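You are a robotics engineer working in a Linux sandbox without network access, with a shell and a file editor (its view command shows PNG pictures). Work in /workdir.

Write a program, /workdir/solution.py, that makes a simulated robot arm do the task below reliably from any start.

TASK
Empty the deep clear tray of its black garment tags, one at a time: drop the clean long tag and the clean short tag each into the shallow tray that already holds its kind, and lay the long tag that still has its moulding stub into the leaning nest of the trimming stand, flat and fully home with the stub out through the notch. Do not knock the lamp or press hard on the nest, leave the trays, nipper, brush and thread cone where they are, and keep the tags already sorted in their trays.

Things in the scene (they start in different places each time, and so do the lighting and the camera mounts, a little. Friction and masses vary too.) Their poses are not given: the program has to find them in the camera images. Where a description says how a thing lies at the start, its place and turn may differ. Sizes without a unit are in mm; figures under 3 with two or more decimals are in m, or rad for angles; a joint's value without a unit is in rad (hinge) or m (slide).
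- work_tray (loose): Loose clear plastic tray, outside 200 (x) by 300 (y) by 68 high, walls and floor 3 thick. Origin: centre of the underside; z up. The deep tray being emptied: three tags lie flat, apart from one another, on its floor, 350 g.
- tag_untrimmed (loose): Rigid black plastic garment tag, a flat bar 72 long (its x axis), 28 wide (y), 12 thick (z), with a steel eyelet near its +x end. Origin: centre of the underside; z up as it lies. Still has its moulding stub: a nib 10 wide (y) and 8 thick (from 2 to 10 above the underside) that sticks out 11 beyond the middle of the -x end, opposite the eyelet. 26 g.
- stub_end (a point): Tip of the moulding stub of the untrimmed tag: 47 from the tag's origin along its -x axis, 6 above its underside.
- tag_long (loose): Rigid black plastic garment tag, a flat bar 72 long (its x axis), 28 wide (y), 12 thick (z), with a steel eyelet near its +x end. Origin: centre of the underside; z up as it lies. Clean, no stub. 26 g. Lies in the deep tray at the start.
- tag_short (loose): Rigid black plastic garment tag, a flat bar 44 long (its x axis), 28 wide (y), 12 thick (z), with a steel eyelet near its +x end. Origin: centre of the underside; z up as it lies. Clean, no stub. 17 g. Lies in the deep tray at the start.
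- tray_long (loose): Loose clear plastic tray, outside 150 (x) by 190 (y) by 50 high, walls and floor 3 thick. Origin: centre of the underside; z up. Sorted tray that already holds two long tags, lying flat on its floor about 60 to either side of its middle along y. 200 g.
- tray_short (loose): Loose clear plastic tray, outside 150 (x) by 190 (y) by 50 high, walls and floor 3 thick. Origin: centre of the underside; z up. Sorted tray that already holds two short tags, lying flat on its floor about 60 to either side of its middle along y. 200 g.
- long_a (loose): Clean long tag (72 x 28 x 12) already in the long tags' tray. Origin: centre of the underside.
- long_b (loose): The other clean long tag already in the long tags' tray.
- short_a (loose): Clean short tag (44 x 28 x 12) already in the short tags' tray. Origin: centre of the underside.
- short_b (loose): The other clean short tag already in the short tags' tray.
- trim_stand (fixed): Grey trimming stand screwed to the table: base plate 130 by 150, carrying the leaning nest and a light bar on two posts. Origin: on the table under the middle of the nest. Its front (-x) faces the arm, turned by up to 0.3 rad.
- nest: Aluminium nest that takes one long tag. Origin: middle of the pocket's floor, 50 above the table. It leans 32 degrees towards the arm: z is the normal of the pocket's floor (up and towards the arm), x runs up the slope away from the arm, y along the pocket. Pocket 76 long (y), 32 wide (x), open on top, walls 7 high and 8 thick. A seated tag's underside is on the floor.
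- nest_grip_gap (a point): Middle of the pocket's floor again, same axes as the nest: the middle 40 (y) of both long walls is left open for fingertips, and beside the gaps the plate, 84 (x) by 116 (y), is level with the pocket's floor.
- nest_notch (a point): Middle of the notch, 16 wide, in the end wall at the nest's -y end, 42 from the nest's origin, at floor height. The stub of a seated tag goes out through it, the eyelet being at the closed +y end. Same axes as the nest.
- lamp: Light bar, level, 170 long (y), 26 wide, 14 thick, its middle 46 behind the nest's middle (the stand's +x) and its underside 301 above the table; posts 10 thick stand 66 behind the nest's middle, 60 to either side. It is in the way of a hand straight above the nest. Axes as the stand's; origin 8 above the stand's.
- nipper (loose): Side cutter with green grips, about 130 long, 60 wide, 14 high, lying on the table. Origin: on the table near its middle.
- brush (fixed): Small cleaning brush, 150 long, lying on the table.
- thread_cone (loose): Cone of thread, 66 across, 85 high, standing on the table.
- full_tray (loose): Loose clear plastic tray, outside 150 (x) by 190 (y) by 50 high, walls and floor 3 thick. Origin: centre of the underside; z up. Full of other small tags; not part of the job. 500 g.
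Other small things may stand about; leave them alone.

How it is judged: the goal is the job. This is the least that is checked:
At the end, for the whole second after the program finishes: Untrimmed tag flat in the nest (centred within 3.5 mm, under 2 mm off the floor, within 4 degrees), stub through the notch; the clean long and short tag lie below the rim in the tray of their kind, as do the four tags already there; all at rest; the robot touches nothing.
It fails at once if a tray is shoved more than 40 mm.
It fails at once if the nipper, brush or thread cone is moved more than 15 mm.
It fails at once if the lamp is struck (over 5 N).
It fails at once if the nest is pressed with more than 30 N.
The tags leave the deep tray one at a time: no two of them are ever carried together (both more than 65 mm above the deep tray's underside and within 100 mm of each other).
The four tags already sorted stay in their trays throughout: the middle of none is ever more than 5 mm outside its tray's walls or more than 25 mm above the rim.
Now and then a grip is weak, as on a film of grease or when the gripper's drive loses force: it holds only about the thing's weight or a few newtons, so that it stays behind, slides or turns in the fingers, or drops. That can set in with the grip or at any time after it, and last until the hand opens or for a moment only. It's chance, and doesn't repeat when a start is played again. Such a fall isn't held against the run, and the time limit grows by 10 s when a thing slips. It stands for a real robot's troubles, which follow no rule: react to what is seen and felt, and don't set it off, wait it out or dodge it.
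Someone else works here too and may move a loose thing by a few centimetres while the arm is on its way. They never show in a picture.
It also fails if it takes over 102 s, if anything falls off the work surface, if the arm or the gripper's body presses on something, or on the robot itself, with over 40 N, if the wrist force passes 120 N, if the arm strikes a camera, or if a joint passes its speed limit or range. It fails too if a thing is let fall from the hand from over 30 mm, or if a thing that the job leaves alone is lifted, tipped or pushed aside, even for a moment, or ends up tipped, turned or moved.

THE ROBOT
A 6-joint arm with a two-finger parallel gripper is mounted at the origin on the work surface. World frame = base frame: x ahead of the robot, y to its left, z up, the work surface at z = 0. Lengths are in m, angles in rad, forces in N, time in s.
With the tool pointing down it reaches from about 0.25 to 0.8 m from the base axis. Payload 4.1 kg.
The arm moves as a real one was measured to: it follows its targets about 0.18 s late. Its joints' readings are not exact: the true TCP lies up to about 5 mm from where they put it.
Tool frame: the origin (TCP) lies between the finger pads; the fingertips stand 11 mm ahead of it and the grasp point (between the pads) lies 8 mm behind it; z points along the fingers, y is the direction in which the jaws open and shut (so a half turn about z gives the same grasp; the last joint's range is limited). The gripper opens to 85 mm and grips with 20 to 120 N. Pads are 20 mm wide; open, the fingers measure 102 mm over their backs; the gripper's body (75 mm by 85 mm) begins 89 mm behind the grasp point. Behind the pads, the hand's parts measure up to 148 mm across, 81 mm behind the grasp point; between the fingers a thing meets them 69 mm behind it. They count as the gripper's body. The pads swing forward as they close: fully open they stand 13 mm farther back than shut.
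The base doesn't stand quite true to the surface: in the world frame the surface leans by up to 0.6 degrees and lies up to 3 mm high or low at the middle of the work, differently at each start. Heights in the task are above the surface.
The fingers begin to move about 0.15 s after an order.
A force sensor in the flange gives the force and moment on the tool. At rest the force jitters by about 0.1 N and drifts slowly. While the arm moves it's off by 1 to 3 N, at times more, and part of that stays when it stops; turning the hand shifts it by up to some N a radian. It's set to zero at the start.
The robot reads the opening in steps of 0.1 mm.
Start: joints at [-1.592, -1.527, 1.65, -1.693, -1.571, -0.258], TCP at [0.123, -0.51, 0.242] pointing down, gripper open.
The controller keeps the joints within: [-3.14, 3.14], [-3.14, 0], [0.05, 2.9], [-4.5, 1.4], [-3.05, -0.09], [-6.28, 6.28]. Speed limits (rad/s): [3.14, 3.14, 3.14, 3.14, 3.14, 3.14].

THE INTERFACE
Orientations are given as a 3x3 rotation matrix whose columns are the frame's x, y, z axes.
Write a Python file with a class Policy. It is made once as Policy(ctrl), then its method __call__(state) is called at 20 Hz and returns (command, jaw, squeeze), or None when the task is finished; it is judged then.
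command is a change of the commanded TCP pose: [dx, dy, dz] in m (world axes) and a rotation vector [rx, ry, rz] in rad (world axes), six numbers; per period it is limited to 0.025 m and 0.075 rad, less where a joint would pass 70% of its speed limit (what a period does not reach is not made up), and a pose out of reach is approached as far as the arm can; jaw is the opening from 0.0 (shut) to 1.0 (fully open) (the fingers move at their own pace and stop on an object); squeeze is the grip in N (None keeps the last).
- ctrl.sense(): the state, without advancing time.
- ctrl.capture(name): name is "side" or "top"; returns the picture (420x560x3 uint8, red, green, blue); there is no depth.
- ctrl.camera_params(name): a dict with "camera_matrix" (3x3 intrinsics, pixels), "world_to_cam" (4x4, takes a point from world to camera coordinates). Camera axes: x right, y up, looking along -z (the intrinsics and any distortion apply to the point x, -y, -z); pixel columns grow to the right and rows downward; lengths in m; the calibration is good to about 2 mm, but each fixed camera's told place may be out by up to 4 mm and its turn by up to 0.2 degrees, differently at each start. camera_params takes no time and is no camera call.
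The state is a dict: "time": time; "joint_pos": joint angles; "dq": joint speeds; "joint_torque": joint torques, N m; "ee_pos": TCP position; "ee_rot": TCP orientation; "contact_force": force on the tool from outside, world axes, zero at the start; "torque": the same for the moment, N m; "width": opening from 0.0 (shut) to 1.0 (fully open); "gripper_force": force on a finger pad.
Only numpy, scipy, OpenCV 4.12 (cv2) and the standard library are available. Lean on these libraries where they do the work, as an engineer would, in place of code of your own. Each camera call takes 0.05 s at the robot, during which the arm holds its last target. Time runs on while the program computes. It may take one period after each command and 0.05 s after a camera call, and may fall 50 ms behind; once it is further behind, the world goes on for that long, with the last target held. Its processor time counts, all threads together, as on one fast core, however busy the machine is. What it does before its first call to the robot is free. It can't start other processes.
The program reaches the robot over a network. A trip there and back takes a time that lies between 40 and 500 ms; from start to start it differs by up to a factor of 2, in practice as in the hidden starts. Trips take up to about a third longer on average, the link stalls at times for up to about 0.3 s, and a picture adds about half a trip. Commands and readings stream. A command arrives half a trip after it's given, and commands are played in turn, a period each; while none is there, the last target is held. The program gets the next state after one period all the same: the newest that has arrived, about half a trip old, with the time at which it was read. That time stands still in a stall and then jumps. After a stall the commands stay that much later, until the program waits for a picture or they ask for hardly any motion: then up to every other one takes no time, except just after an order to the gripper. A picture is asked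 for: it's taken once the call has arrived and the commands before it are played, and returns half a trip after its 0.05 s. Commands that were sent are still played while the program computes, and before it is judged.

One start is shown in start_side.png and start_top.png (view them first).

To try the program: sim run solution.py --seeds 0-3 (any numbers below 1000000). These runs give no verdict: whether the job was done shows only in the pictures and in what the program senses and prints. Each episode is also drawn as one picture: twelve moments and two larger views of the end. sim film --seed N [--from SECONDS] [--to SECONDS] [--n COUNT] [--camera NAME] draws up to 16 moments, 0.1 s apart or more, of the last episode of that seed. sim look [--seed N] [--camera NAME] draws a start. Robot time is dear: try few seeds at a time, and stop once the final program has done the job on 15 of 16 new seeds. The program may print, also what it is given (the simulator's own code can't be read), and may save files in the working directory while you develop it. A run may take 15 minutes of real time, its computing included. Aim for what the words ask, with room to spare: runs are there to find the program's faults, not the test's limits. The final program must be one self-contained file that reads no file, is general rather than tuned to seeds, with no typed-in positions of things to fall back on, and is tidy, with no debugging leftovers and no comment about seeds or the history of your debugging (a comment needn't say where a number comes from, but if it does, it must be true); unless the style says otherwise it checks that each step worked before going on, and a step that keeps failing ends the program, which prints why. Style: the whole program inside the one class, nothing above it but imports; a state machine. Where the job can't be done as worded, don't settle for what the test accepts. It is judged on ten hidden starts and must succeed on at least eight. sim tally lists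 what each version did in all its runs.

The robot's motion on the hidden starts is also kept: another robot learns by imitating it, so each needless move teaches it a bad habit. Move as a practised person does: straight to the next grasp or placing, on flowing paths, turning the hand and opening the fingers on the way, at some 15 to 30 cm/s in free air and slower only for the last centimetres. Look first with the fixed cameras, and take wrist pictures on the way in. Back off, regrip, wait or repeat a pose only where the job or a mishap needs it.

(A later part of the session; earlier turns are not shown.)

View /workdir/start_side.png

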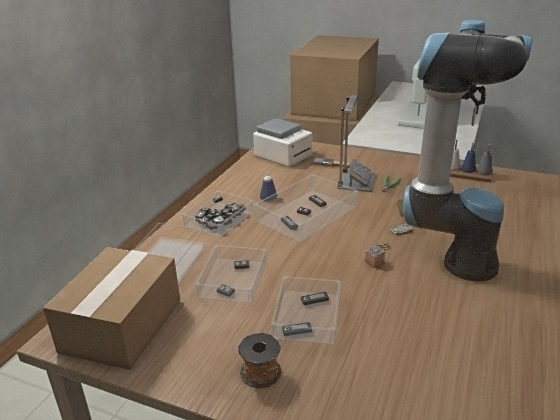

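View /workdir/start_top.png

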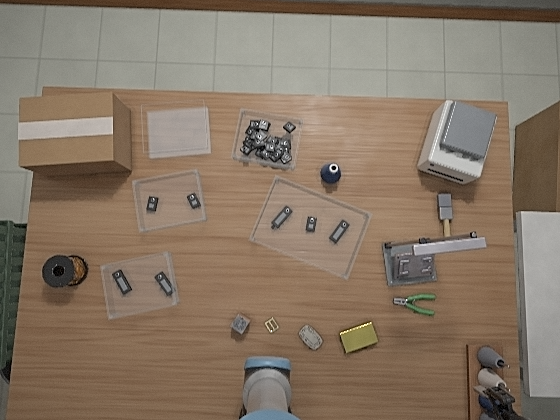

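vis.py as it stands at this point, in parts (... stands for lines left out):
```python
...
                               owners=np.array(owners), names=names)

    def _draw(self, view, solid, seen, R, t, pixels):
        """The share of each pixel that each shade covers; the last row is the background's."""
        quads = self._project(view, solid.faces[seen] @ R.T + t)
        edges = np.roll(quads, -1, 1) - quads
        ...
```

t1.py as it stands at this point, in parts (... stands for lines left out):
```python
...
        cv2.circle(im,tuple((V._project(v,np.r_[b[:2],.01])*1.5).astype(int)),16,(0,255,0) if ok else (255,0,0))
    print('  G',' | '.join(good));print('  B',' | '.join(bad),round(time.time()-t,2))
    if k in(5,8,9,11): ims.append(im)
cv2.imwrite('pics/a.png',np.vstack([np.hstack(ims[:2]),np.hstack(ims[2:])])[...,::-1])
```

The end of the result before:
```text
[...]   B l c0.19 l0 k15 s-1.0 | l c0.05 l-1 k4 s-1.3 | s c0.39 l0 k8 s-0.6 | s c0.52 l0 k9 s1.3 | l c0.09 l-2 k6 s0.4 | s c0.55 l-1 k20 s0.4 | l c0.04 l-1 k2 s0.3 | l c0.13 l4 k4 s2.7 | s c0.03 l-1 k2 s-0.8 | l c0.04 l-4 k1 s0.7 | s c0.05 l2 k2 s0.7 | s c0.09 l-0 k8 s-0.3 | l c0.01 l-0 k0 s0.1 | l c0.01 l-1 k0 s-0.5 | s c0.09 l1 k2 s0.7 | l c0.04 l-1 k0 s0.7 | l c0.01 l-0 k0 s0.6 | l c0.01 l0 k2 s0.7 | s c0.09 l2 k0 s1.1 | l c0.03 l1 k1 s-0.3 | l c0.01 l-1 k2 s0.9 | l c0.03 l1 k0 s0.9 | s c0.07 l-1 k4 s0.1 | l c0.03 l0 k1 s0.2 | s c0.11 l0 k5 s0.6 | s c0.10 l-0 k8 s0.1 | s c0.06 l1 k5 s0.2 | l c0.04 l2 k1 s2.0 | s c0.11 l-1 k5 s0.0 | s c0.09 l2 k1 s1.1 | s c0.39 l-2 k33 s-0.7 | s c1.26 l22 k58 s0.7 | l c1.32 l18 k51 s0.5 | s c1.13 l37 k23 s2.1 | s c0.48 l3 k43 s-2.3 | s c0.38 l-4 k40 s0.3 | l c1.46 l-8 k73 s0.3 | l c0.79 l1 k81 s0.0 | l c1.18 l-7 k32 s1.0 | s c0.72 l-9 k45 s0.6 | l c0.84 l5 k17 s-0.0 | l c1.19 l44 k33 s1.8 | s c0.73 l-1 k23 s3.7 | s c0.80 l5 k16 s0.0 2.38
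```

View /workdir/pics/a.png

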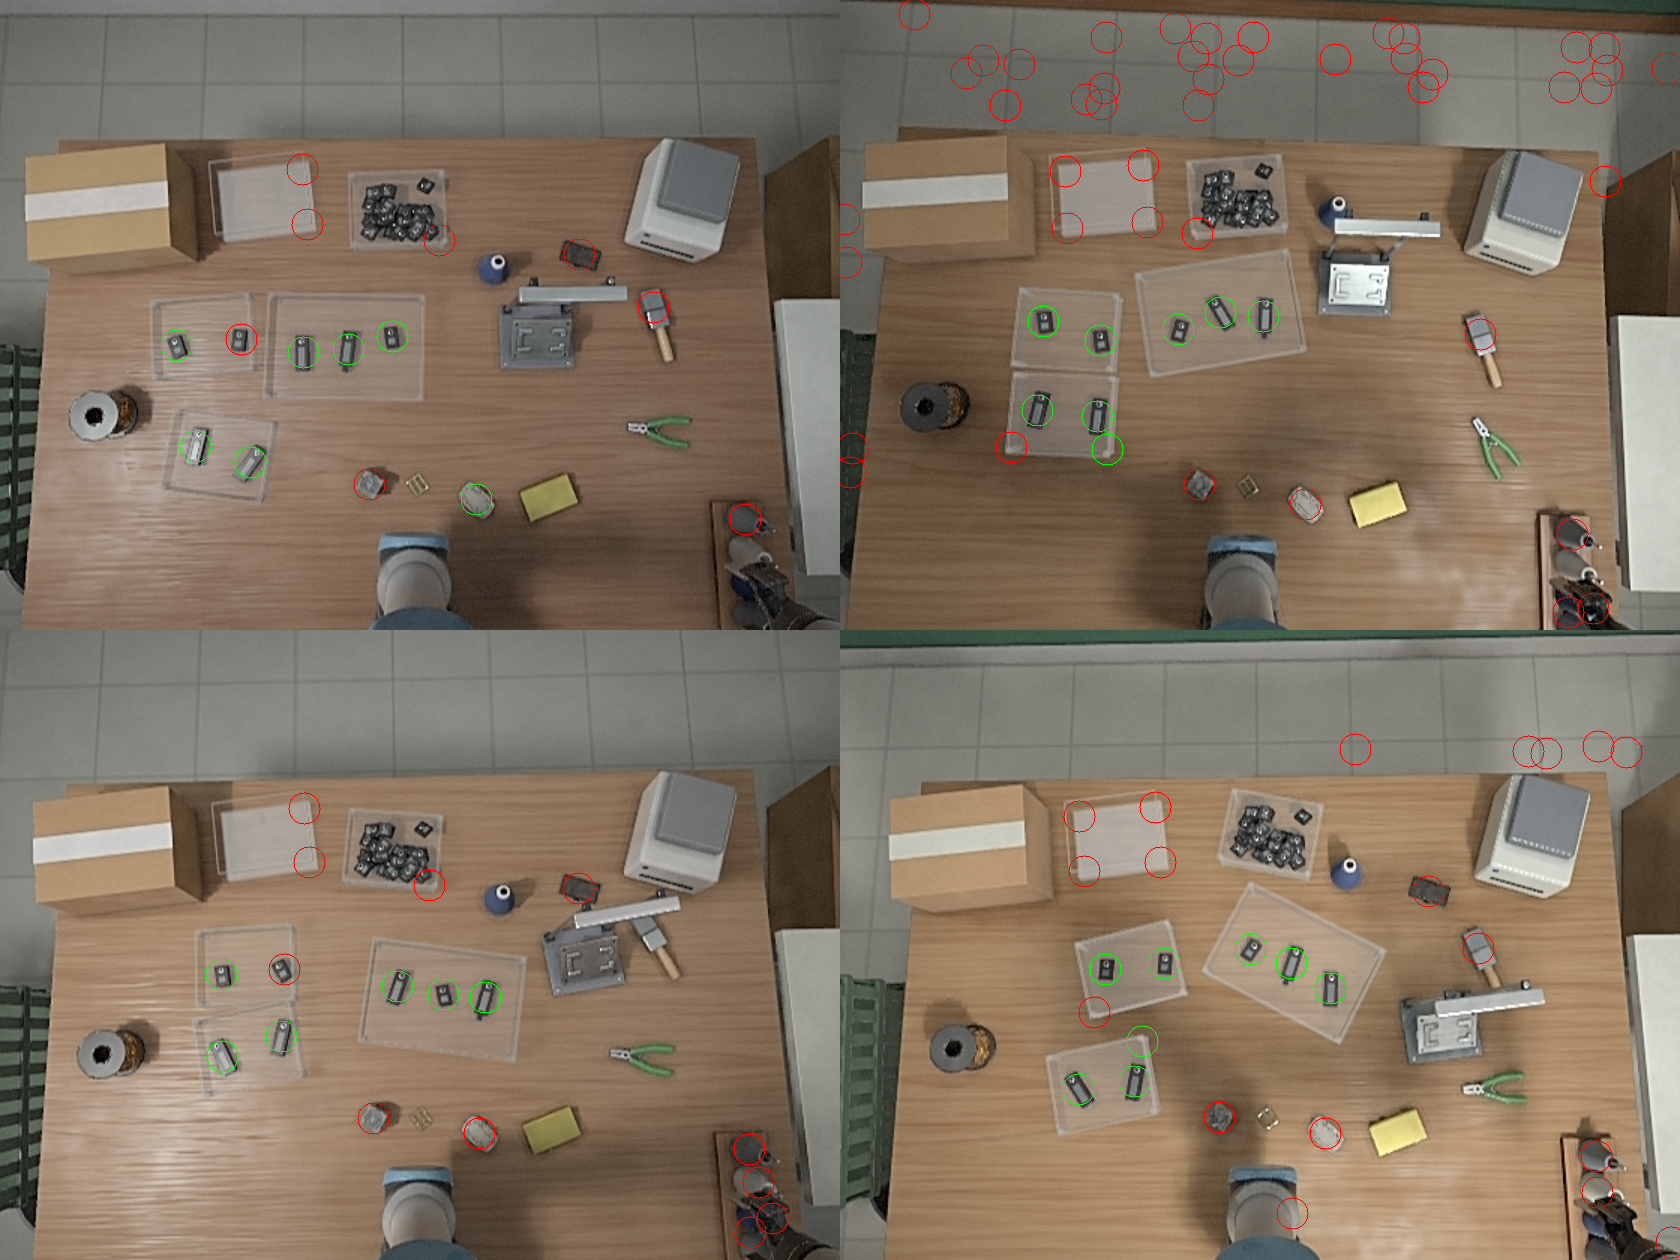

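```bash
cd /workdir; cat > solution.py <<'E'
from types import SimpleNamespace

import cv2
import numpy as np
from scipy import ndimage
from scipy.spatial.transform import Rotation


class Policy:
    """Sorts the two clean tags into their trays and lays the untrimmed one into the nest.

    A state machine: each state is a generator that yields one hand pose per period and returns
    the next state. A hand pose is (x, y, z, yaw, tilt about x, tilt about y) of the TCP; a tag or
    tray pose is (x, y, yaw). Lengths are in m, except that the solid models are written in mm.
    """

    class Failure(Exception):
        """The job cannot go on."""

    class Slip(Exception):
        """The tag has left the fingers."""

    PERIOD = 0.05
    DEEP = (0.200, 0.300, 0.068)
    SHALLOW = (0.150, 0.190, 0.050)
    LENGTH = {"short": 0.044, "long": 0.072, "untrimmed": 0.072}
    WIDTH = 0.028
    FLOOR = 0.003
    LEAN = np.radians(32)
    UP = np.array([0.0, 0.0, 1.0])

    STROKE = 0.085
    SQUEEZE = 45.0
    FINGER = (0.020, 0.0085)
    GRIP_HEIGHT = 0.013     # TCP above the underside of a gripped tag
    HOVER = 0.095           # TCP height at which fingertips and tag clear every rim
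    CARRY = 0.115
    NEST_HOVER = 0.030
    FAST, NEAR, TURN = 0.28, 0.12, 1.1
    TRIES = 4

    def __init__(self, ctrl):
        self.solids = {kind: self._solid(self._tag_boxes(kind)) for kind in self.LENGTH}
        self.stand_solid = self._solid(self._stand_boxes())
        self.lamp_solid = self._solid([("lamp", (46, 0, 308), (26, 170, 14))])
        self.ctrl = ctrl
        self.now = ctrl.sense()
        R = self.now["ee_rot"]
        self.pose = np.r_[self.now["ee_pos"], np.arctan2(R[1, 0], R[0, 0]), 0, 0]
        self.velocity = np.zeros(6)
        self.opening = self.STROKE
        self.holding = False
        self.floor_error = None
        self.machine = self._run()

    def __call__(self, state):
        self.now = state
        target = next(self.machine, None)
        if target is None:
            return None
        turn = Rotation.from_matrix(self._hand_rot(target) @ self._hand_rot(self.pose).T).as_rotvec()
        self.velocity, self.pose = target - self.pose, target.copy()
        return np.r_[self.velocity[:3], turn], self.opening / self.STROKE, self.SQUEEZE

    # ------------------------------------------------------------------ states

    def _run(self):
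        state = self._survey
        try:
            while state:
                try:
                    state = yield from state()
                except self.Slip:
                    state = self._recover
            print("Done: the clean tags are sorted and the untrimmed tag is seated.")
        except self.Failure as why:
            print(f"Stopped: {why}.")

#STATES
    # ------------------------------------------------------------------ motion

    def _hand_rot(self, pose):
        return Rotation.from_rotvec([pose[4], pose[5], 0]).as_matrix() @ self._rz(pose[3]) * [1, -1, -1]

    def _path(self, *legs):
        """Poses, one per period, through (pose, speed) legs, with corners and speed changes rounded."""
        poses, times = [self.pose], [0.0]
        for pose, speed in legs:
            step = pose - poses[-1]
            times.append(times[-1] + max(np.linalg.norm(step[:3]) / speed, np.linalg.norm(step[3:]) / self.TURN, 1e-4))
            poses.append(pose)
        window = np.hanning(9)[1:-1]
        ticks = np.arange(2 - len(window), times[-1] / self.PERIOD + len(window)) * self.PERIOD
        return np.array([np.convolve(np.interp(ticks, times, axis), window / window.sum(), "valid")
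                         for axis in np.transpose(poses)]).T

    def _step(self, pose):
        yield pose
        if self.holding and self._gap() < 0.008:
            raise self.Slip

    def _move(self, *legs):
        for pose in self._path(*legs):
            yield from self._step(pose)

    def _gap(self):
        return self.now["width"] * self.STROKE

    def _until(self, condition, timeout):
        """Hold still until the condition is met; tells whether it was."""
        for _ in range(round(timeout / self.PERIOD)):
            if condition():
                return True
            yield from self._step(self.pose)
        return condition()

    def _arrive(self, within):
        return self._until(lambda: np.linalg.norm(self.now["ee_pos"] - self.pose[:3]) < within, 1.0)

    def _feel(self, direction, distance, speed, lead):
        """Creep on until contact; returns the TCP position there, or None if nothing was met.

        The target never runs more than lead ahead of the last reading, which bounds the force
        however late the readings are.
        """
        start, forces = self.pose[:3].copy(), []
        for _ in range(round((distance / speed * 2 + 2) / self.PERIOD)):
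            forces.append(-self.now["contact_force"] @ direction)
            if forces[-1] - np.median(forces[-14:-3] or forces) > 2.5:
                return self.now["ee_pos"].copy()
            sent, reached = (self.pose[:3] - start) @ direction, (self.now["ee_pos"] - start) @ direction
            if reached > distance - 0.0003:
                break
            step = np.clip(min(reached + lead, distance) - sent, 0, speed * self.PERIOD)
            yield from self._step(self.pose + np.r_[direction * step, 0, 0, 0])
        return None

    def _lamp_gap(self, poses):
        """Least distance between the lamp, with its posts, and the hand, wrist and forearm."""
        tcp = poses[:, :3]
        back = Rotation.from_rotvec(np.c_[poses[:, 4:], np.zeros(len(poses))]).apply(self.UP)
        wrist2 = tcp + 0.297 * back
        heading = np.arctan2(wrist2[:, 1], wrist2[:, 0]) - np.arcsin(0.133 / np.hypot(*wrist2[:, :2].T).clip(0.14))
        left = np.c_[-np.sin(heading), np.cos(heading), np.zeros(len(poses))]
        ahead = np.cross(left, back)
        ahead /= np.linalg.norm(ahead, axis=1, keepdims=True)
        wrist1 = wrist2 - 0.100 * ahead
        forearm = wrist1 - 0.127 * left
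        links = [(tcp, tcp + 0.08 * back, 0.045), (tcp + 0.09 * back, tcp + 0.13 * back, 0.065),
                 (tcp + 0.13 * back, wrist2 + 0.03 * back, 0.045), (wrist2, wrist1 - 0.03 * ahead, 0.045),
                 (wrist1, forearm - 0.04 * left, 0.048)]
        gap = np.inf
        for a, b, radius in links:
            points = (np.linspace(a, b, 7) - np.r_[self.stand[:2], 0]) @ self._rz(self.stand[2])
            for centre, half in (((0.052, 0, 0.308), (0.020, 0.085, 0.008)), ((0.066, 0, 0.15), (0.006, 0.066, 0.15))):
                outside = np.maximum(np.abs(points - centre) - half, 0)
                gap = min(gap, np.linalg.norm(outside, axis=-1).min() - radius)
        return gap

    def _travel(self, goal, *onward):
        """Go to goal over the rims, bowing towards the arm's base as far as the lamp requires."""
        start = self.pose.copy()
        legs = []
        if start[2] < self.HOVER - 0.002:
            start[2] = self.HOVER
            legs.append((start, 0.2))
        bow = min(1.0, np.linalg.norm(goal[:2] - start[:2]) / 0.15)
        routes = []
        for pull in (0, 0.03, 0.06, 0.10, 0.14, 0.18):
            via = [start + share * (goal - start) for share in (0.25, 0.75)]
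            for pose in via:
                radius = np.linalg.norm(pose[:2])
                pose[:2] *= max(radius - pull, 0.30) / radius
                pose[2] = max(pose[2], self.HOVER + bow * (self.CARRY - self.HOVER))
            route = legs + [(pose, self.FAST) for pose in (*via, goal)]
            routes.append((min(self._lamp_gap(self._path(*route)), 0.04) - 0.02 * pull, route))
        gap, route = max(routes, key=lambda r: r[0])
        if gap < 0.003:
            raise self.Failure("there is no way past the lamp")
        yield from self._move(*route, *onward)

    # ------------------------------------------------------------------ geometry

    @staticmethod
    def _rz(yaw):
        c, s = np.cos(yaw), np.sin(yaw)
        return np.array([[c, -s, 0], [s, c, 0], [0, 0, 1]])

    @staticmethod
    def _wrap(angle, period=2 * np.pi):
        return (angle + period / 2) % period - period / 2

    def _lean(self):
        return Rotation.from_rotvec([0, -self.LEAN, 0]).as_matrix()

    def _outside(self, xy, pose, size):
        """Signed distance of points from a rectangle's outline, positive outside."""
        over = np.abs((xy[..., :2] - pose[:2]) @ self._rz(pose[2])[:2, :2]) - np.array(size[:2]) / 2
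        return np.linalg.norm(np.maximum(over, 0), axis=-1) + np.minimum(over.max(-1), 0)

    def _tag_boxes(self, kind):
        length = self.LENGTH[kind] * 1000
        boxes = [("body", (-41.5, 0, 6), (11, 10, 8))] if kind == "untrimmed" else []
        boxes += [("body", (0, 0, 6), (length, 28, 12)), ("label", (-7.5, 0, 12), (length - 31, 15, 0))]
        for i in range(6):
            R = self._rz(i * np.pi / 3)
            boxes.append((f"eyelet {i}", R.T @ [length / 2 - 11, 0, 0] + [4.2, 0, 12.5], (4.4, 5, 0), R))
        return boxes

    def _stand_boxes(self):
        nest = [("plate", (0, 0, -4), (84, 116, 8))]
        nest += [("screw", (x, y, 0), (5, 5, 0)) for x in (-34, 34) for y in (-50, 50)]
        nest += [("wall", (x, -42, 3.5), (8, 8, 7)) for x in (12, -12)]
        nest += [("wall", (x, y, 3.5), (8, 26, 7)) for y in (-33, 33) for x in (20, -20)]
        nest += [("wall", (0, 42, 3.5), (32, 8, 7))]
        boxes = [("base", (10, 0, 4), (130, 150, 8))]
        for y in (-1, 1):
            boxes += [(f"bolt {y}", (-44, 64 * y, 9), (7, 7, 0)), ("foot", (66, 60 * y, 14), (15, 15, 12))]
        lean = self._lean()
        return boxes + [(name, lean.T @ [0, 0, 50] + centre, size, lean) for name, centre, size in nest]

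    @staticmethod
    def _solid(boxes):
        """Faces of boxes given back to front as (material, centre, size[, rotation]); a flat box is a decal.

        Faces of one material that look the same way share a shade.
        """
        faces, normals, shades, owners, names = [], [], [], [], {}
        for i, (material, centre, size, *turn) in enumerate(boxes):
            R = turn[0] if turn else np.eye(3)
            for axis in range(3):
                n, a, b = np.roll(np.eye(3), -axis, 0)
                for sign in (-1, 1):
                    if np.prod(size) > 0 or (axis, sign) == (2, 1):
                        quad = [sign * n + s * a + sign * t * b for s, t in ((-1, -1), (1, -1), (1, 1), (-1, 1))]
                        faces.append((centre + np.array(quad) * size / 2) @ R.T / 1000)
                        normals.append(R @ n * sign)
                        shades.append(names.setdefault((material, axis, sign), len(names)))
                        owners.append(i)
        return SimpleNamespace(faces=np.array(faces), normals=np.array(normals), shades=np.array(shades),
                               owners=np.array(owners), names=names)

    # ------------------------------------------------------------------ pictures

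    def _look(self, name):
        """A picture, its camera, and each pixel's warmth: high on wood, less through a tray, nil on grey."""
        img = cv2.GaussianBlur(self.ctrl.capture(name).astype(np.float32), (0, 0), 0.6)
        params = self.ctrl.camera_params(name)
        P = params["camera_matrix"] @ np.diag([1.0, -1.0, -1.0]) @ params["world_to_cam"][:3]
        return SimpleNamespace(name=name, img=img, warm=(img[..., 0] - img[..., 2]) / (img.sum(2) + 30), P=P,
                               eye=np.linalg.inv(params["world_to_cam"])[:3, 3])

    @staticmethod
    def _project(view, points):
        h = points @ view.P[:, :3].T + view.P[:, 3]
        return h[..., :2] / h[..., 2:]

    @staticmethod
    def _on_plane(view, pixels, R, t):
        """The points of the xy plane of the frame (R, t) that the pixels show."""
        H = view.P @ np.vstack([np.c_[R[:, :2], t], [0, 0, 1]])
        return cv2.perspectiveTransform(np.reshape(pixels, (-1, 1, 2)).astype(float), np.linalg.inv(H))[:, 0]

    def _draw(self, view, solid, seen, R, t, pixels):
        """The share of each pixel that each shade covers; the last row is the background's."""
        quads = self._project(view, solid.faces[seen] @ R.T + t)
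        edges = np.roll(quads, -1, 1) - quads
        inward = edges[..., ::-1] * [1, -1] / (np.linalg.norm(edges, axis=2, keepdims=True) + 1e-9)
        lines = np.dstack([inward, -(inward * quads).sum(2)]).astype(np.float32)
        step = np.clip(lines @ pixels / 1.8 + 0.5, 0, 1)
        cover = np.maximum(step[:, 0] + step[:, 2] - 1, 0) * np.maximum(step[:, 1] + step[:, 3] - 1, 0)
        shares = np.zeros((len(solid.names) + 1, pixels.shape[1]), np.float32)
        shares[-1] = 1
        owners, shades = solid.owners[seen], solid.shades[seen]
        for owner in np.unique(owners)[::-1]:
            mine = owners == owner
            shares[shades[mine]] += cover[mine] * shares[-1]
            shares[-1] *= np.maximum(1 - cover[mine].sum(0), 0)
        return shares

    def _patch(self, view, solid, R, t, margin, hidden=()):
        """The faces that a camera sees, and the pixels on and around them that the hidden faces leave free."""
        world = solid.faces @ R.T + t
        seen = np.einsum("ij,ij->i", solid.normals @ R.T, view.eye - world[:, 0]) > 0.02
        mask = np.zeros(view.warm.shape, np.uint8)
        for faces, value, width in ((world[seen], 1, 2 * margin), (hidden, 0, 3)):
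            for face in faces:
                quad = self._project(view, face).round().astype(np.int32)
                cv2.fillConvexPoly(mask, quad, value)
                cv2.polylines(mask, [quad], True, value, width)
        points = cv2.findNonZero(mask)
        if points is None:
            raise self.Failure(f"the {view.name} camera cannot see the place")
        return seen, np.vstack([points[:, 0].T, np.ones(len(points))]).astype(np.float32)

    def _scan(self, view, solid, R, t, reach, hidden=()):
        """For each shift of up to reach pixels, the part of the picture's variation that the solid explains."""
        seen, pixels = self._patch(view, solid, R, t, 2, hidden)
        shares = self._draw(view, solid, seen, R, t, pixels)
        groups = [(name.split()[0], axis == 2) for name, axis, _ in solid.names] + [("background", True)]
        merged = np.array([shares[[g == group for g in groups]].sum(0) for group in dict.fromkeys(groups)])
        basis = np.linalg.qr(np.vstack([np.ones(pixels.shape[1]), merged[:-1][merged[:-1].sum(1) > 1]]).T)[0].T
        cols, rows = pixels[:2].astype(int)
        kernels = np.zeros((len(basis), np.ptp(rows) + 1, np.ptp(cols) + 1), np.float32)
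        kernels[:, rows - rows.min(), cols - cols.min()] = basis
        window = cv2.getRectSubPix(view.features, (np.ptp(cols) + 1 + 2 * reach, np.ptp(rows) + 1 + 2 * reach),
                                   ((cols.min() + cols.max()) / 2, (rows.min() + rows.max()) / 2))
        explained, total = 0, len(rows) * 6.0 ** 2
        for channel in cv2.split(window)[:2]:
            mean, *parts = (cv2.matchTemplate(channel, kernel, cv2.TM_CCORR) ** 2 for kernel in kernels)
            explained = explained + sum(parts)
            total = total - mean + cv2.matchTemplate(channel ** 2, np.float32(kernels[0] != 0), cv2.TM_CCORR)
        return explained / total

    def _matcher(self, view, solid, R, t, margin=3, hidden=(), empty=None):
        """Compares a picture with a solid near the pose (R, t), giving each shade the colour that suits it best.

        The background is a smooth ramp, plus a likeness of the picture `empty` if there is one.
        """
        seen, pixels = self._patch(view, solid, R, t, margin, hidden)
        cols, rows = pixels[:2].astype(int)
        colours = view.img[rows, cols]
        ramps = pixels[:2] if empty is None else np.vstack([pixels[:2], empty.img[rows, cols].T])
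        ramps = (ramps - ramps.mean(1, keepdims=True)) / 20
        match = SimpleNamespace(weight=np.ones(len(rows), np.float32))

        def residual(R, t, reweigh):
            shares = self._draw(view, solid, seen, R, t, pixels)
            basis = np.vstack([shares, shares[-1] * ramps])
            for _ in range(3 if reweigh else 1):
                weighted = (basis * match.weight).astype(float)
                match.colours = np.linalg.solve(weighted @ basis.T + 0.02 * np.eye(len(basis)), weighted @ colours)
                error = colours - basis.T @ match.colours
                if reweigh:
                    size = (error ** 2).mean(1) / 10.0 ** 2
                    match.weight, match.cost = 1 / (1 + size), np.log1p(size).mean()
            return (error * np.sqrt(match.weight)[:, None]).ravel()

        match.residual = residual
        return match

    @staticmethod
    def _refine(residual, x, steps, rounds=10):
        """Gauss-Newton with reweighting; steps are the parameters' scales, about a third of a pixel each."""
        x = np.array(x, float)
        for _ in range(rounds):
            r = residual(x, True)
            J = np.array([residual(x + d, False) - residual(x - d, False) for d in np.diag(steps) / 2]).T
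            move = np.clip(-1.4 * np.linalg.lstsq(J, r, rcond=None)[0], -3, 3)
            x += move * steps
            if np.abs(move).max() < 0.08:
                break
        residual(x, True)
        return x

    # ------------------------------------------------------------------ finding things

    def _rectangles(self, view, parts, yaws, count):
        """Best poses for a thing whose rectangles (x offset, x size, y size, height) stand out from the wood."""
        cell, cells, found = 0.005, 240, []
        for yaw in yaws:
            grid = np.eye(3)
            grid[:2, :2] = self._rz(yaw)[:2, 1::-1] * cell
            grid[:2, 2] = (0.45, 0) - grid[:2, :2].sum(1) * cells / 2
            score = 0
            for x0, sx, sy, z in parts:
                plan = cv2.warpPerspective(view.warm, view.P @ np.insert(grid, 2, [0, 0, z], 0), (cells, cells),
                                           flags=cv2.INTER_LINEAR | cv2.WARP_INVERSE_MAP,
                                           borderMode=cv2.BORDER_REPLICATE)
                plan = cv2.GaussianBlur(plan, (0, 0), 1.5)
                for axis, length in enumerate((sy, sx)):
                    span = int(length / cell) | 1
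                    slope = np.clip(cv2.Sobel(plan, -1, axis, 1 - axis) / 0.08, -1, 1)
                    slope = cv2.blur(slope, (1, span) if axis else (span, 1))
                    for sign in (-1, 1) if length > 0.05 else ():
                        shift = (x0, sign * sy / 2) if axis else (x0 + sign * sx / 2, 0)
                        side = np.roll(sign * slope, [-round(s / cell) for s in shift], (0, 1))
                        score = score + np.sqrt(np.maximum(side, 0))
            for _ in range(count):
                _, best, _, (col, row) = cv2.minMaxLoc(score)
                found.append((best, np.r_[(grid @ [col, row, 1])[:2], yaw]))
                cv2.circle(score, (col, row), 16, 0, -1)
        poses = []
        for _, pose in sorted(found, key=lambda f: -f[0]):
            if all(np.linalg.norm(pose[:2] - p[:2]) > 0.08 for p in poses):
                poses.append(pose)
        return poses[:count]

    def _fit_tray(self, view, pose, size, reach):
        """Refine a tray's pose on the step in warmth along its outline."""
        eye = (view.eye[:2] - pose[:2]) @ self._rz(pose[2])[:2, :2]
        outline = []
        for normal in np.array([[1, 0], [-1, 0], [0, 1], [0, -1]]):
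            z = 0.0 if eye @ normal > np.abs(normal) @ size[:2] / 2 else size[2]
            for along in np.linspace(-0.42, 0.42, 14):
                xy = (normal / 2 + normal[::-1] * along) * size[:2]
                outline.append([np.r_[xy + normal * out, z] for out in (0.004, -0.004)])
        outline = np.reshape(outline, (-1, 3))

        def strength(shifts, yaw):
            world = outline @ self._rz(yaw).T + np.c_[shifts, np.zeros(len(shifts))][:, None]
            warm = cv2.remap(view.warm, self._project(view, world).astype(np.float32), None, cv2.INTER_LINEAR)
            return np.tanh((warm[:, ::2] - warm[:, 1::2]) / 0.04).mean(1)

        for step, span, turn in ((0.004, reach, 0.04), (0.001, 0.004, 0.008)):
            grid = np.arange(-span, span + 1e-6, step)
            shifts = pose[:2] + np.stack(np.meshgrid(grid, grid), -1).reshape(-1, 2)
            turns = max(3, round(span / 0.003))
            yaws = pose[2] + turn * np.arange(-turns, turns + 1)
            scores = np.array([strength(shifts, yaw) for yaw in yaws])
            i, j = np.unravel_index(scores.argmax(), scores.shape)
            pose = np.r_[shifts[j], yaws[i]]
        return pose

    def _blobs(self, view):
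        """Poses, up to a half turn, of the tag-sized colourless patches within the arm's reach."""
        around = cv2.medianBlur(np.clip(view.warm * 1000, 40, 255).astype(np.uint8), 31) / 1000
        mask = cv2.morphologyEx(np.uint8(view.warm < 0.5 * around), cv2.MORPH_OPEN, np.ones((3, 3)))
        labels, _ = ndimage.label(mask)
        blobs = []
        for i, box in enumerate(ndimage.find_objects(labels)):
            rows, cols = np.nonzero(labels[box] == i + 1)
            if 35 < len(rows) < 600:
                xy = self._on_plane(view, np.c_[cols + box[1].start, rows + box[0].start], np.eye(3), 0.011 * self.UP)
                spread, axes = np.linalg.eigh(np.cov(xy.T))
                width, length = np.sqrt(12 * spread)
                if width < 0.06 and 0.025 < length < 0.105 and 0.24 < np.linalg.norm(xy.mean(0)) < 0.85:
                    blobs.append(np.r_[xy.mean(0), np.arctan2(axes[1, 1], axes[0, 1])])
        return blobs

    def _find_tag(self, view, kind, near, reach, turn, plane=None, taken=()):
        """The best match for a tag within reach and turn of the pose near, keeping off the taken poses.

        The tag lies on the plane (R, t), by default a tray's floor.
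        """
        R, t = plane or (np.eye(3), self.FLOOR * self.UP)
        solid = self.solids[kind]

        def place(x):
            return R @ self._rz(x[2]), R @ np.r_[x[:2], 0] + t

        origin = place(near)[1]
        span = int(np.ceil(reach * np.linalg.norm(view.P[0, :3]) / np.linalg.norm(view.eye - origin)))
        shifts = np.stack(np.meshgrid(*[np.arange(-span, span + 1)] * 2), -1)
        spots = self._on_plane(view, self._project(view, origin) + shifts, R, t)
        away = np.linalg.norm(spots - near[:2], axis=1)
        penalty = 1.0 * (away > reach) + away
        for pose in taken:
            penalty += np.linalg.norm(spots - pose[:2], axis=1) < 0.022
        turns = near[2] + 0.2 * np.arange(-int(turn / 0.2), int(turn / 0.2) + 1)
        scores = np.array([self._scan(view, solid, *place([*near[:2], yaw]), span).ravel() for yaw in turns])
        i, j = np.unravel_index((scores - penalty).argmax(), scores.shape)
        pose = np.r_[spots[j], turns[i]]
        match = self._matcher(view, solid, *place(pose))
        pose = self._refine(lambda x, reweigh: match.residual(*place(x), reweigh), pose, [0.001, 0.001, 0.03])
        body, label = (match.colours[solid.names[name, 2, 1]].mean() for name in ("body", "label"))
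        return SimpleNamespace(kind=kind, pose=pose, label=label - body,
                               score=float(self._scan(view, solid, *place(pose), 1)[1, 1]))

    def _stubbiness(self, view, pose):
        """About 1 if there is a stub behind a long tag, about 0 if not."""
        spots = np.array([(-0.042, 0, 0.013), (-0.031, 0, 0.015), (-0.044, 0.014, 0.003), (-0.044, -0.014, 0.003)])
        pixels = self._project(view, spots @ self._rz(pose[2]).T + np.r_[pose[:2], 0])
        stub, body, *beside = cv2.remap(view.img, pixels[None].astype(np.float32), None, cv2.INTER_LINEAR)[0]
        contrast = body - np.mean(beside, 0)
        return 1 + (stub - body) @ contrast / (contrast @ contrast + 1)

    def _find_stand(self, top, side):
        """The stand's pose, and the nest's middle as each camera places it.

        Keeping the two apart lets each camera's mounting error cancel when the held tag is measured.
        """
        parts = [(0.010, 0.130, 0.150, 0.008), (0.046, 0.026, 0.170, 0.312)]
        pose = self._rectangles(top, parts, np.arange(-0.48, 0.5, 0.06), 1)[0]
        x = np.r_[pose[2], pose[:2], pose[:2]]
        for _ in range(2):
            R, t, t_lamp = self._rz(x[0]), np.r_[x[1:3], 0], np.r_[x[3:], 0]
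            lamp = self._matcher(top, self.lamp_solid, R, t_lamp, 4)
            stand = self._matcher(top, self.stand_solid, R, t, 3, self.lamp_solid.faces @ R.T + t_lamp)
            x = self._refine(lambda x, reweigh: np.r_[stand.residual(self._rz(x[0]), np.r_[x[1:3], 0], reweigh),
                                                      lamp.residual(self._rz(x[0]), np.r_[x[3:], 0], reweigh)],
                             x, [0.01, 0.001, 0.001, 0.001, 0.001], 6)
        R, t = self._rz(x[0]), np.r_[x[1:3], 0]
        if np.linalg.norm(x[1:3] - x[3:]) > 0.012:
            raise self.Failure("the trimming stand was not recognised")
        t_side = self._fit_shift(side, self.stand_solid, R, t, 5)
        return np.r_[x[1:3], x[0]], {"top": t + 0.05 * self.UP, "side": t_side + 0.05 * self.UP}

    def _fit_shift(self, view, solid, R, t, reach, hidden=(), empty=None):
        """Move a solid across the line of sight to where the picture shows it."""
        frame = np.linalg.qr(np.c_[view.eye - t, np.eye(3)])[0][:, [1, 2, 0]]
        _, _, _, best = cv2.minMaxLoc(self._scan(view, solid, R, t, reach, hidden))
        shift = self._on_plane(view, self._project(view, t) + best - reach, frame, t)[0]
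        moved = frame[:, :2] @ shift
        match = self._matcher(view, solid, R, t + moved, 3, [face + moved for face in hidden], empty)
        shift = self._refine(lambda x, reweigh: match.residual(R, t + frame[:, :2] @ x, reweigh), shift, [0.001] * 2)
        return t + frame[:, :2] @ shift
E
python3 - <<'E'
s=open('/workdir/solution.py').read()
s=s.replace('''        return SimpleNamespace(name=name, img=img, warm=(img[..., 0] - img[..., 2]) / (img.sum(2) + 30), P=P,
                               eye=np.linalg.inv(params["world_to_cam"])[:3, 3])''','''        total, redness = img[..., 0] + img[..., 1] + img[..., 2], img[..., 0] - img[..., 2]
        return SimpleNamespace(name=name, img=img, warm=redness / (total + 30), channels=(total / 3, redness), P=P,
                               eye=np.linalg.inv(params["world_to_cam"])[:3, 3])''')
s=s.replace('''        window = cv2.getRectSubPix(view.features, (np.ptp(cols) + 1 + 2 * reach, np.ptp(rows) + 1 + 2 * reach),
                                   ((cols.min() + cols.max()) / 2, (rows.min() + rows.max()) / 2))
''','''        size = [int(np.ptp(axis)) + 1 + 2 * reach for axis in (cols, rows)]
        middle = [(axis.min() + axis.max()) / 2 for axis in (cols, rows)]
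''').replace('''        for channel in cv2.split(window)[:2]:
''','''        for channel in (cv2.getRectSubPix(channel, size, middle) for channel in view.channels):
''')
open('/workdir/solution.py','w').write(s)
E
cat >> lib.py <<'E'
class Fake:
    def __init__(s,d,i=0): s.d=d;s.i=i
    def sense(s): return s.d['state']
    def capture(s,n): return s.d[n][s.i]
    def camera_params(s,n): return s.d[n+'_p']
cv2.setNumThreads(1)
E
cat > t1.py <<'E'
from lib import *
from solution import *
import time
np.set_printoptions(precision=1,suppress=True,linewidth=200)
ims=[]
for k in range(16):
    d=load(k);V=Policy(Fake(d));t=time.time();v=V._look('top');s=V._look('side')
    bl=V._blobs(v);print(k,len(bl));good=[];bad=[]
    for b in bl:
        gs=sorted([V._find_tag(v,kd,b,.012,np.pi) for kd in('long','short')],key=lambda g:-g.score);g=gs[0]
        ok=g.label>8 and g.score>.5
        (good if ok else bad).append('%s %.2f/%.2f l%.0f'%(g.kind[0],g.score,gs[1].score,g.label))
        if ok:
            kd='untrimmed' if g.kind=='long' and V._stubbiness(v,g.pose)>.8 else g.kind
            f=V._find_tag(s,kd,g.pose,.025,0);f2=V._find_tag(s,kd,f.pose,.06,np.pi);good[-1]+=' [%.2f %.0f %s%s]'%(f.score,f.label,np.round((f.pose-g.pose)*[1000,1000,57]).astype(int),' !!' if abs(f2.pose-f.pose).max()>.03 else '')
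    print('  G',' | '.join(good));print('  B',' | '.join(bad),round(time.time()-t,2))
    t=time.time();st,ne=V._find_stand(v,s);V.ctrl.i=1;st2,ne2=V._find_stand(V._look('top'),V._look('side'))
    print('  stand',(ne['side']-ne['top'])*1000,(st2-st)*[1000,1000,57],(ne2['side']-ne['side'])*1000,round(time.time()-t,2))
    for vv in (v,s):
        c=V._project(vv,ne[vv.name]).astype(int);o=c-28;im=cv2.resize(d[vv.name][0][o[1]:o[1]+56,o[0]:o[0]+56],None,fx=5,fy=5,interpolation=cv2.INTER_CUBIC)
        R=V._rz(st[2]);t=ne[vv.name]-[0,0,.05];seen,_=V._patch(vv,V.stand_solid,R,t,2)
        for q in V._project(vv,V.stand_solid.faces[seen&(V.stand_solid.normals[:,2]>.8)]@R.T+t): cv2.polylines(im,[(((q-o+.5)*5-.5)*16).astype(np.int32)],True,(255,0,0),1,cv2.LINE_8,4)
        ims.append(im)
ims+=[im*0]*4
cv2.imwrite('pics/a.png',np.vstack([np.hstack(ims[i:i+6]) for i in range(0,36,6)])[...,::-1])
E
OMP_NUM_THREADS=1 python3 t1.py
```

View /workdir/pics/a.png

```text
0 17
  G l 0.67/0.47 l83 [0.82 36 [-8 -2  0]] | l 0.71/0.51 l70 [0.71 28 [-7 -4 -1]] | s 0.85/0.33 l80 [0.89 43 [-9  4  1]] | l 0.70/0.41 l81 [0.80 28 [-8  2  0]] | l 0.78/0.37 l75 [0.81 21 [-7  4  3]] | s 0.78/0.51 l32 [0.71 19 [-9 -5  1] !!] | s 0.80/0.48 l66 [0.85 53 [-6 -1 -1]] | s 0.50/0.42 l16 [0.47 1 [-12  17  -3] !!]
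  B s 0.45/0.41 l-4 | l 0.30/0.27 l31 | s 0.33/0.31 l-7 | s 0.33/0.31 l18 | s 0.34/0.33 l9 | s 0.42/0.39 l-7 | l 0.38/0.24 l-6 | s 0.42/0.28 l-1 | s 0.43/0.42 l0 6.46
  stand [-3.8 -0.1 -2. ] [-0. -0.  0.] [-0.2 -0.1 -0.1] 1.28
1 18
  G l 0.76/0.49 l86 [0.69 30 [-1 -4 -1]] | l 0.80/0.45 l84 [0.88 42 [ 0 -4  1]] | l 0.68/0.40 l76 [0.84 13 [ 0 -7  1]] | l 0.68/0.42 l76 [0.79 24 [-2 -6  0]] | s 0.77/0.37 l51 [0.82 -2 [ 0 -5  3]] | s 0.86/0.44 l76 [0.87 48 [ 1 -7  1]] | s 0.85/0.57 l76 [0.76 33 [ 2 -7 -2]]
  B s 0.45/0.43 l-4 | l 0.38/0.32 l25 | l 0.29/0.23 l26 | s 0.36/0.33 l3 | l 0.39/0.24 l10 | l 0.56/0.46 l-10 | s 0.42/0.39 l56 | s 0.50/0.43 l-5 | l 0.47/0.41 l4 | l 0.39/0.31 l-3 | s 0.50/0.39 l1 6.89
  stand [ 0.4 -2.2  4.6] [-0.1  0.   0. ] [-0.  -0.   0.1] 1.34
2 15
  G l 0.68/0.46 l65 [0.86 47 [3 3 0]] | l 0.62/0.53 l52 [0.73 21 [2 1 0]] | l 0.60/0.39 l70 [0.83 36 [ 0  7 -1]] | l 0.58/0.41 l66 [0.68 29 [3 4 0]] | s 0.81/0.36 l67 [0.88 48 [2 6 2]] | s 0.80/0.57 l54 [0.67 39 [1 1 0]] | s 0.82/0.53 l61 [0.83 55 [2 3 2]]
  B s 0.42/0.40 l-7 | s 0.29/0.27 l8 | s 0.35/0.33 l-1 | s 0.28/0.24 l-14 | s 0.45/0.36 l-14 | l 0.48/0.36 l7 | l 0.52/0.41 l1 | s 0.39/0.38 l3 6.15
  stand [ 2.8  1.3 -0.5] [-0.   0.1 -0. ] [0.  0.1 0. ] 1.38
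3 14
  G l 0.66/0.53 l71 [0.81 59 [0 0 0]] | l 0.66/0.55 l77 [0.70 58 [ 1  2 -2]] | l 0.57/0.43 l74 [0.67 34 [ 3 -2  0] !!] | l 0.59/0.44 l69 [0.85 54 [-2  1 -2]] | s 0.77/0.31 l78 [0.89 50 [-2  1  0]] | s 0.83/0.41 l86 [0.72 48 [-2  3  0]] | s 0.80/0.42 l87 [0.84 63 [-2  3  1]]
  B s 0.43/0.40 l-1 | l 0.37/0.25 l-5 | l 0.34/0.33 l-28 | l 0.47/0.40 l-10 | l 0.47/0.45 l11 | l 0.48/0.38 l2 | l 0.48/0.40 l2 5.43
  stand [ 1.2 -0.4  1.5] [ 0.  0. -0.] [ 0.   0.4 -0.7] 1.23
4 18
  G l 0.79/0.53 l67 [0.80 36 [1 5 1]] | l 0.78/0.49 l65 [0.71 37 [-1  4  0]] | l 0.84/0.47 l53 [0.88 23 [4 3 0]] | l 0.82/0.46 l59 [0.81 15 [3 3 0]] | s 0.92/0.53 l57 [0.91 24 [2 3 2]] | s 0.82/0.49 l30 [0.72 24 [ 2  1 -1]] | s 0.81/0.49 l26 [0.86 10 [2 1 2]] | l 0.51/0.33 l14 [0.35 13 [-1  5 17] !!]
  B s 0.26/0.24 l8 | l 0.44/0.38 l37 | s 0.43/0.31 l9 | l 0.56/0.46 l-8 | s 0.31/0.30 l4 | l 0.43/0.36 l19 | l 0.41/0.36 l26 | l 0.32/0.30 l-10 | s 0.44/0.32 l-17 | s 0.30/0.30 l42 7.22
  stand [ 6.   4.  -3.1] [ 0. -0.  0.] [-0. -0.  0.] 1.4
5 15
  G s 0.84/0.39 l73 [0.88 53 [0 3 0]] | s 0.86/0.52 l63 [0.87 62 [ 1 -2  1]] | l 0.75/0.41 l67 [0.88 48 [1 0 0]] | s 0.78/0.57 l49 [0.77 50 [ 1 -5  0]] | l 0.81/0.47 l69 [0.78 29 [ 1 -1  1]] | l 0.79/0.69 l32 [0.52 10 [-1 -5  1] !!] | l 0.76/0.61 l42 [0.89 63 [ 1 -4 -2]]
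  B s 0.36/0.34 l-5 | s 0.30/0.23 l24 | l 0.40/0.30 l12 | l 0.32/0.31 l4 | l 0.46/0.42 l-5 | s 0.48/0.38 l-13 | s 0.45/0.44 l13 | l 0.48/0.41 l1 6.12
  stand [2.5 0.8 0.1] [-0.1 -0.1 -0. ] [-0.   0.  -0.1] 1.31
6 19
  G l 0.74/0.45 l54 [0.88 12 [ 5 -8  0]] | s 0.79/0.39 l41 [0.79 2 [ 5 -5  1]] | l 0.63/0.40 l68 [0.76 29 [ 3 -6  0]] | s 0.89/0.42 l63 [0.92 48 [ 5 -7  2]] | s 0.86/0.41 l84 [0.78 48 [ 7 -4 -1]] | l 0.74/0.55 l69 [0.84 52 [ 4 -6 -1]] | l 0.74/0.46 l79 [0.72 42 [ 5 -6  0]]
  B l 0.34/0.27 l1 | l 0.33/0.30 l5 | l 0.35/0.29 l27 | l 0.32/0.25 l7 | s 0.45/0.41 l-5 | s 0.48/0.37 l60 | s 0.49/0.37 l-9 | l 0.50/0.39 l6 | l 0.32/0.26 l17 | l 0.47/0.35 l-1 | s 0.27/0.26 l-16 | s 0.29/0.25 l-6 7.48
  stand [ 1.2 -0.7  1.9] [0. 0. 0.] [ 0.1 -0.   0.2] 1.34
7 17
  G l 0.67/0.57 l66 [0.83 36 [ 7 -3  0]] | l 0.71/0.51 l66 [0.79 32 [ 8 -4  0]] | s 0.82/0.45 l63 [0.83 21 [ 6  0 -3]] | l 0.66/0.47 l65 [0.86 18 [ 5  1 -1]] | l 0.68/0.50 l66 [0.72 20 [17  6  0]] | s 0.82/0.48 l69 [0.77 40 [ 6 -2 -1]] | s 0.81/0.41 l67 [0.82 35 [ 6  0 -1]]
  B s 0.46/0.36 l-6 | s 0.37/0.36 l-4 | l 0.38/0.33 l5 | s 0.44/0.32 l-17 | l 0.43/0.38 l12 | l 0.48/0.37 l0 | l 0.54/0.48 l6 | s 0.36/0.30 l8 | s 0.31/0.27 l41 | l 0.13/0.09 l1 6.77
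  stand [ 7.   7.7 -9.9] [-0.   1.2  0. ] [-0.4  0.9  0.4] 1.13
8 24
  G l 0.69/0.47 l82 [0.83 36 [-2 -5  0]] | l 0.59/0.41 l85 [0.75 34 [-4 -7  0]] | s 0.87/0.38 l81 [0.67 42 [-5 -3 -2]] | s 0.88/0.37 l86 [0.77 51 [-3 -4  0]] | s 0.83/0.39 l82 [0.79 64 [-4 -4  0]] | l 0.86/0.37 l62 [0.73 48 [-5 -4  1]] | l 0.87/0.53 l75 [0.81 46 [-4 -6  1]]
  B s 0.42/0.41 l-1 | s 0.37/0.32 l25 | l 0.40/0.37 l30 | l 0.53/0.44 l-17 | s 0.38/0.36 l36 | l 0.48/0.39 l6 | l 0.45/0.37 l55 | l 0.50/0.41 l4 | l 0.43/0.41 l50 | l 0.49/0.45 l5 | s 0.54/0.40 l-16 | l 0.45/0.36 l15 | l 0.32/0.27 l-6 | l 0.63/0.53 l-4 | s 0.32/0.24 l-64 | s 0.33/0.32 l3 | s 0.30/0.23 l3 8.69
  stand [-5.1 -3.   1.6] [ 0.  0. -0.] [-0.  0. -0.] 1.47
9 17
  G s 0.79/0.45 l79 [0.84 48 [-9 17  5]] | s 0.74/0.53 l19 [0.67 16 [-11  14   2]] | l 0.69/0.52 l79 [0.78 15 [-7 16 -2]] | l 0.60/0.36 l76 [0.80 21 [-8 18  0]] | s 0.87/0.39 l86 [0.91 50 [-7 18  3]] | l 0.80/0.55 l62 [0.88 61 [-7 13 -1]] | l 0.72/0.67 l30 [0.67 36 [-6 12  2]] | s 0.51/0.42 l22 [0.35 11 [-8 14  2]]
  B s 0.47/0.39 l-0 | l 0.32/0.30 l11 | s 0.23/0.21 l18 | s 0.34/0.28 l-9 | s 0.45/0.38 l-14 | l 0.38/0.27 l2 | s 0.37/0.34 l64 | s 0.22/0.15 l-15 | l 0.38/0.34 l-4 7.06
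  stand [ 1.9  3.5 -5.6] [-0.  0. -0.] [-0.  0. -0.] 1.26
10 17
  G l 0.72/0.47 l64 [0.59 30 [-5  5  1]] | l 0.71/0.46 l65 [0.72 28 [-4  6  1] !!] | l 0.81/0.58 l68 [0.74 23 [-2  7 -1]] | l 0.67/0.55 l64 [0.82 12 [-3  7  0]] | s 0.74/0.42 l27 [0.86 -1 [-4 10  4] !!] | s 0.74/0.36 l21 [0.80 4 [-4  2 -2]] | s 0.79/0.38 l19 [0.71 15 [-2  1  2]]
  B l 0.48/0.33 l-0 | s 0.35/0.30 l-6 | s 0.30/0.27 l20 | s 0.38/0.34 l20 | l 0.41/0.30 l7 | s 0.47/0.43 l-44 | s 0.49/0.37 l-13 | l 0.45/0.40 l4 | l 0.44/0.26 l1 | s 0.42/0.42 l2 7.03
  stand [ 0.   2.5 -4.9] [0.8 0.2 0.4] [-0.2  0.1 -0.4] 1.14
11 21
  G s 0.86/0.45 l77 [0.66 32 [ 6  6 -4]] | l 0.66/0.40 l77 [0.67 14 [ 7  4 -3]] | s 0.91/0.43 l72 [0.80 39 [7 5 2]] | s 0.91/0.50 l52 [0.72 20 [7 5 0]] | l 0.76/0.49 l68 [0.75 -4 [6 4 1]] | s 0.53/0.44 l14 [0.32 3 [-5 -6  0] !!] | l 0.77/0.55 l66 [0.75 28 [ 5  7 -1]] | l 0.79/0.55 l66 [0.72 32 [ 7  8 -2]]
  B s 0.47/0.40 l-1 | l 0.37/0.32 l8 | s 0.25/0.23 l27 | l 0.36/0.31 l6 | l 0.39/0.38 l33 | l 0.57/0.48 l-16 | s 0.44/0.43 l12 | l 0.37/0.37 l47 | s 0.48/0.37 l-2 | l 0.56/0.39 l8 | l 0.28/0.24 l-9 | l 0.32/0.25 l37 | s 0.17/0.15 l-4 8.46
  stand [ 9.9  3.3 -1.6] [-0. -0. -0.] [ 0.5  0.3 -0.3] 1.4
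12 17
  G l 0.70/0.50 l46 [0.71 26 [2 1 0]] | l 0.78/0.41 l48 [0.82 17 [2 1 0]] | l 0.71/0.46 l53 [0.90 -11 [ 6 -3 -1]] | s 0.84/0.40 l68 [0.86 1 [ 4 -1 -2]] | l 0.74/0.42 l56 [0.87 2 [ 6 -3 -3]] | s 0.88/0.43 l60 [0.77 17 [0 3 1]] | s 0.85/0.41 l60 [0.88 -6 [ 1  2 -1]]
  B l 0.39/0.38 l2 | s 0.18/0.12 l12 | l 0.37/0.29 l-21 | l 0.39/0.28 l5 | l 0.36/0.30 l16 | l 0.40/0.37 l16 | s 0.41/0.34 l-14 | l 0.47/0.34 l14 | l 0.32/0.24 l-7 | l 0.43/0.37 l45 6.68
  stand [8.9 1.2 2.6] [0. 0. 0.] [ 0. -0.  0.] 1.26
13 22
Traceback (most recent call last):
  File "/workdir/t1.py", line 15, in <module>
    f=V._find_tag(s,kd,g.pose,.025,0);f2=V._find_tag(s,kd,f.pose,.06,np.pi);good[-1]+=' [%.2f %.0f %s%s]'%(f.score,f.label,np.round((f.pose-g.pose)*[1000,1000,57]).astype(int),' !!' if abs(f2.pose-f.pose).max()>.03 else '')
                                         ~~~~~~~~~~~^^^^^^^^^^^^^^^^^^^^^^^
  File "/workdir/solution.py", line 452, in _find_tag
    scores = np.array([self._scan(view, solid, *place([*near[:2], yaw]), span).ravel() for yaw in turns])
                       ~~~~~~~~~~^^^^^^^^^^^^^^^^^^^^^^^^^^^^^^^^^^^^^^^^^^^^^
  File "/workdir/solution.py", line 299, in _scan
    seen, pixels = self._patch(view, solid, R, t, 2, hidden)
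                   ~~~~~~~~~~~^^^^^^^^^^^^^^^^^^^^^^^^^^^^^^
  File "/workdir/solution.py", line 294, in _patch
    raise self.Failure(f"the {view.name} camera cannot see the place")
solution.Policy.Failure: the side camera cannot see the place
```

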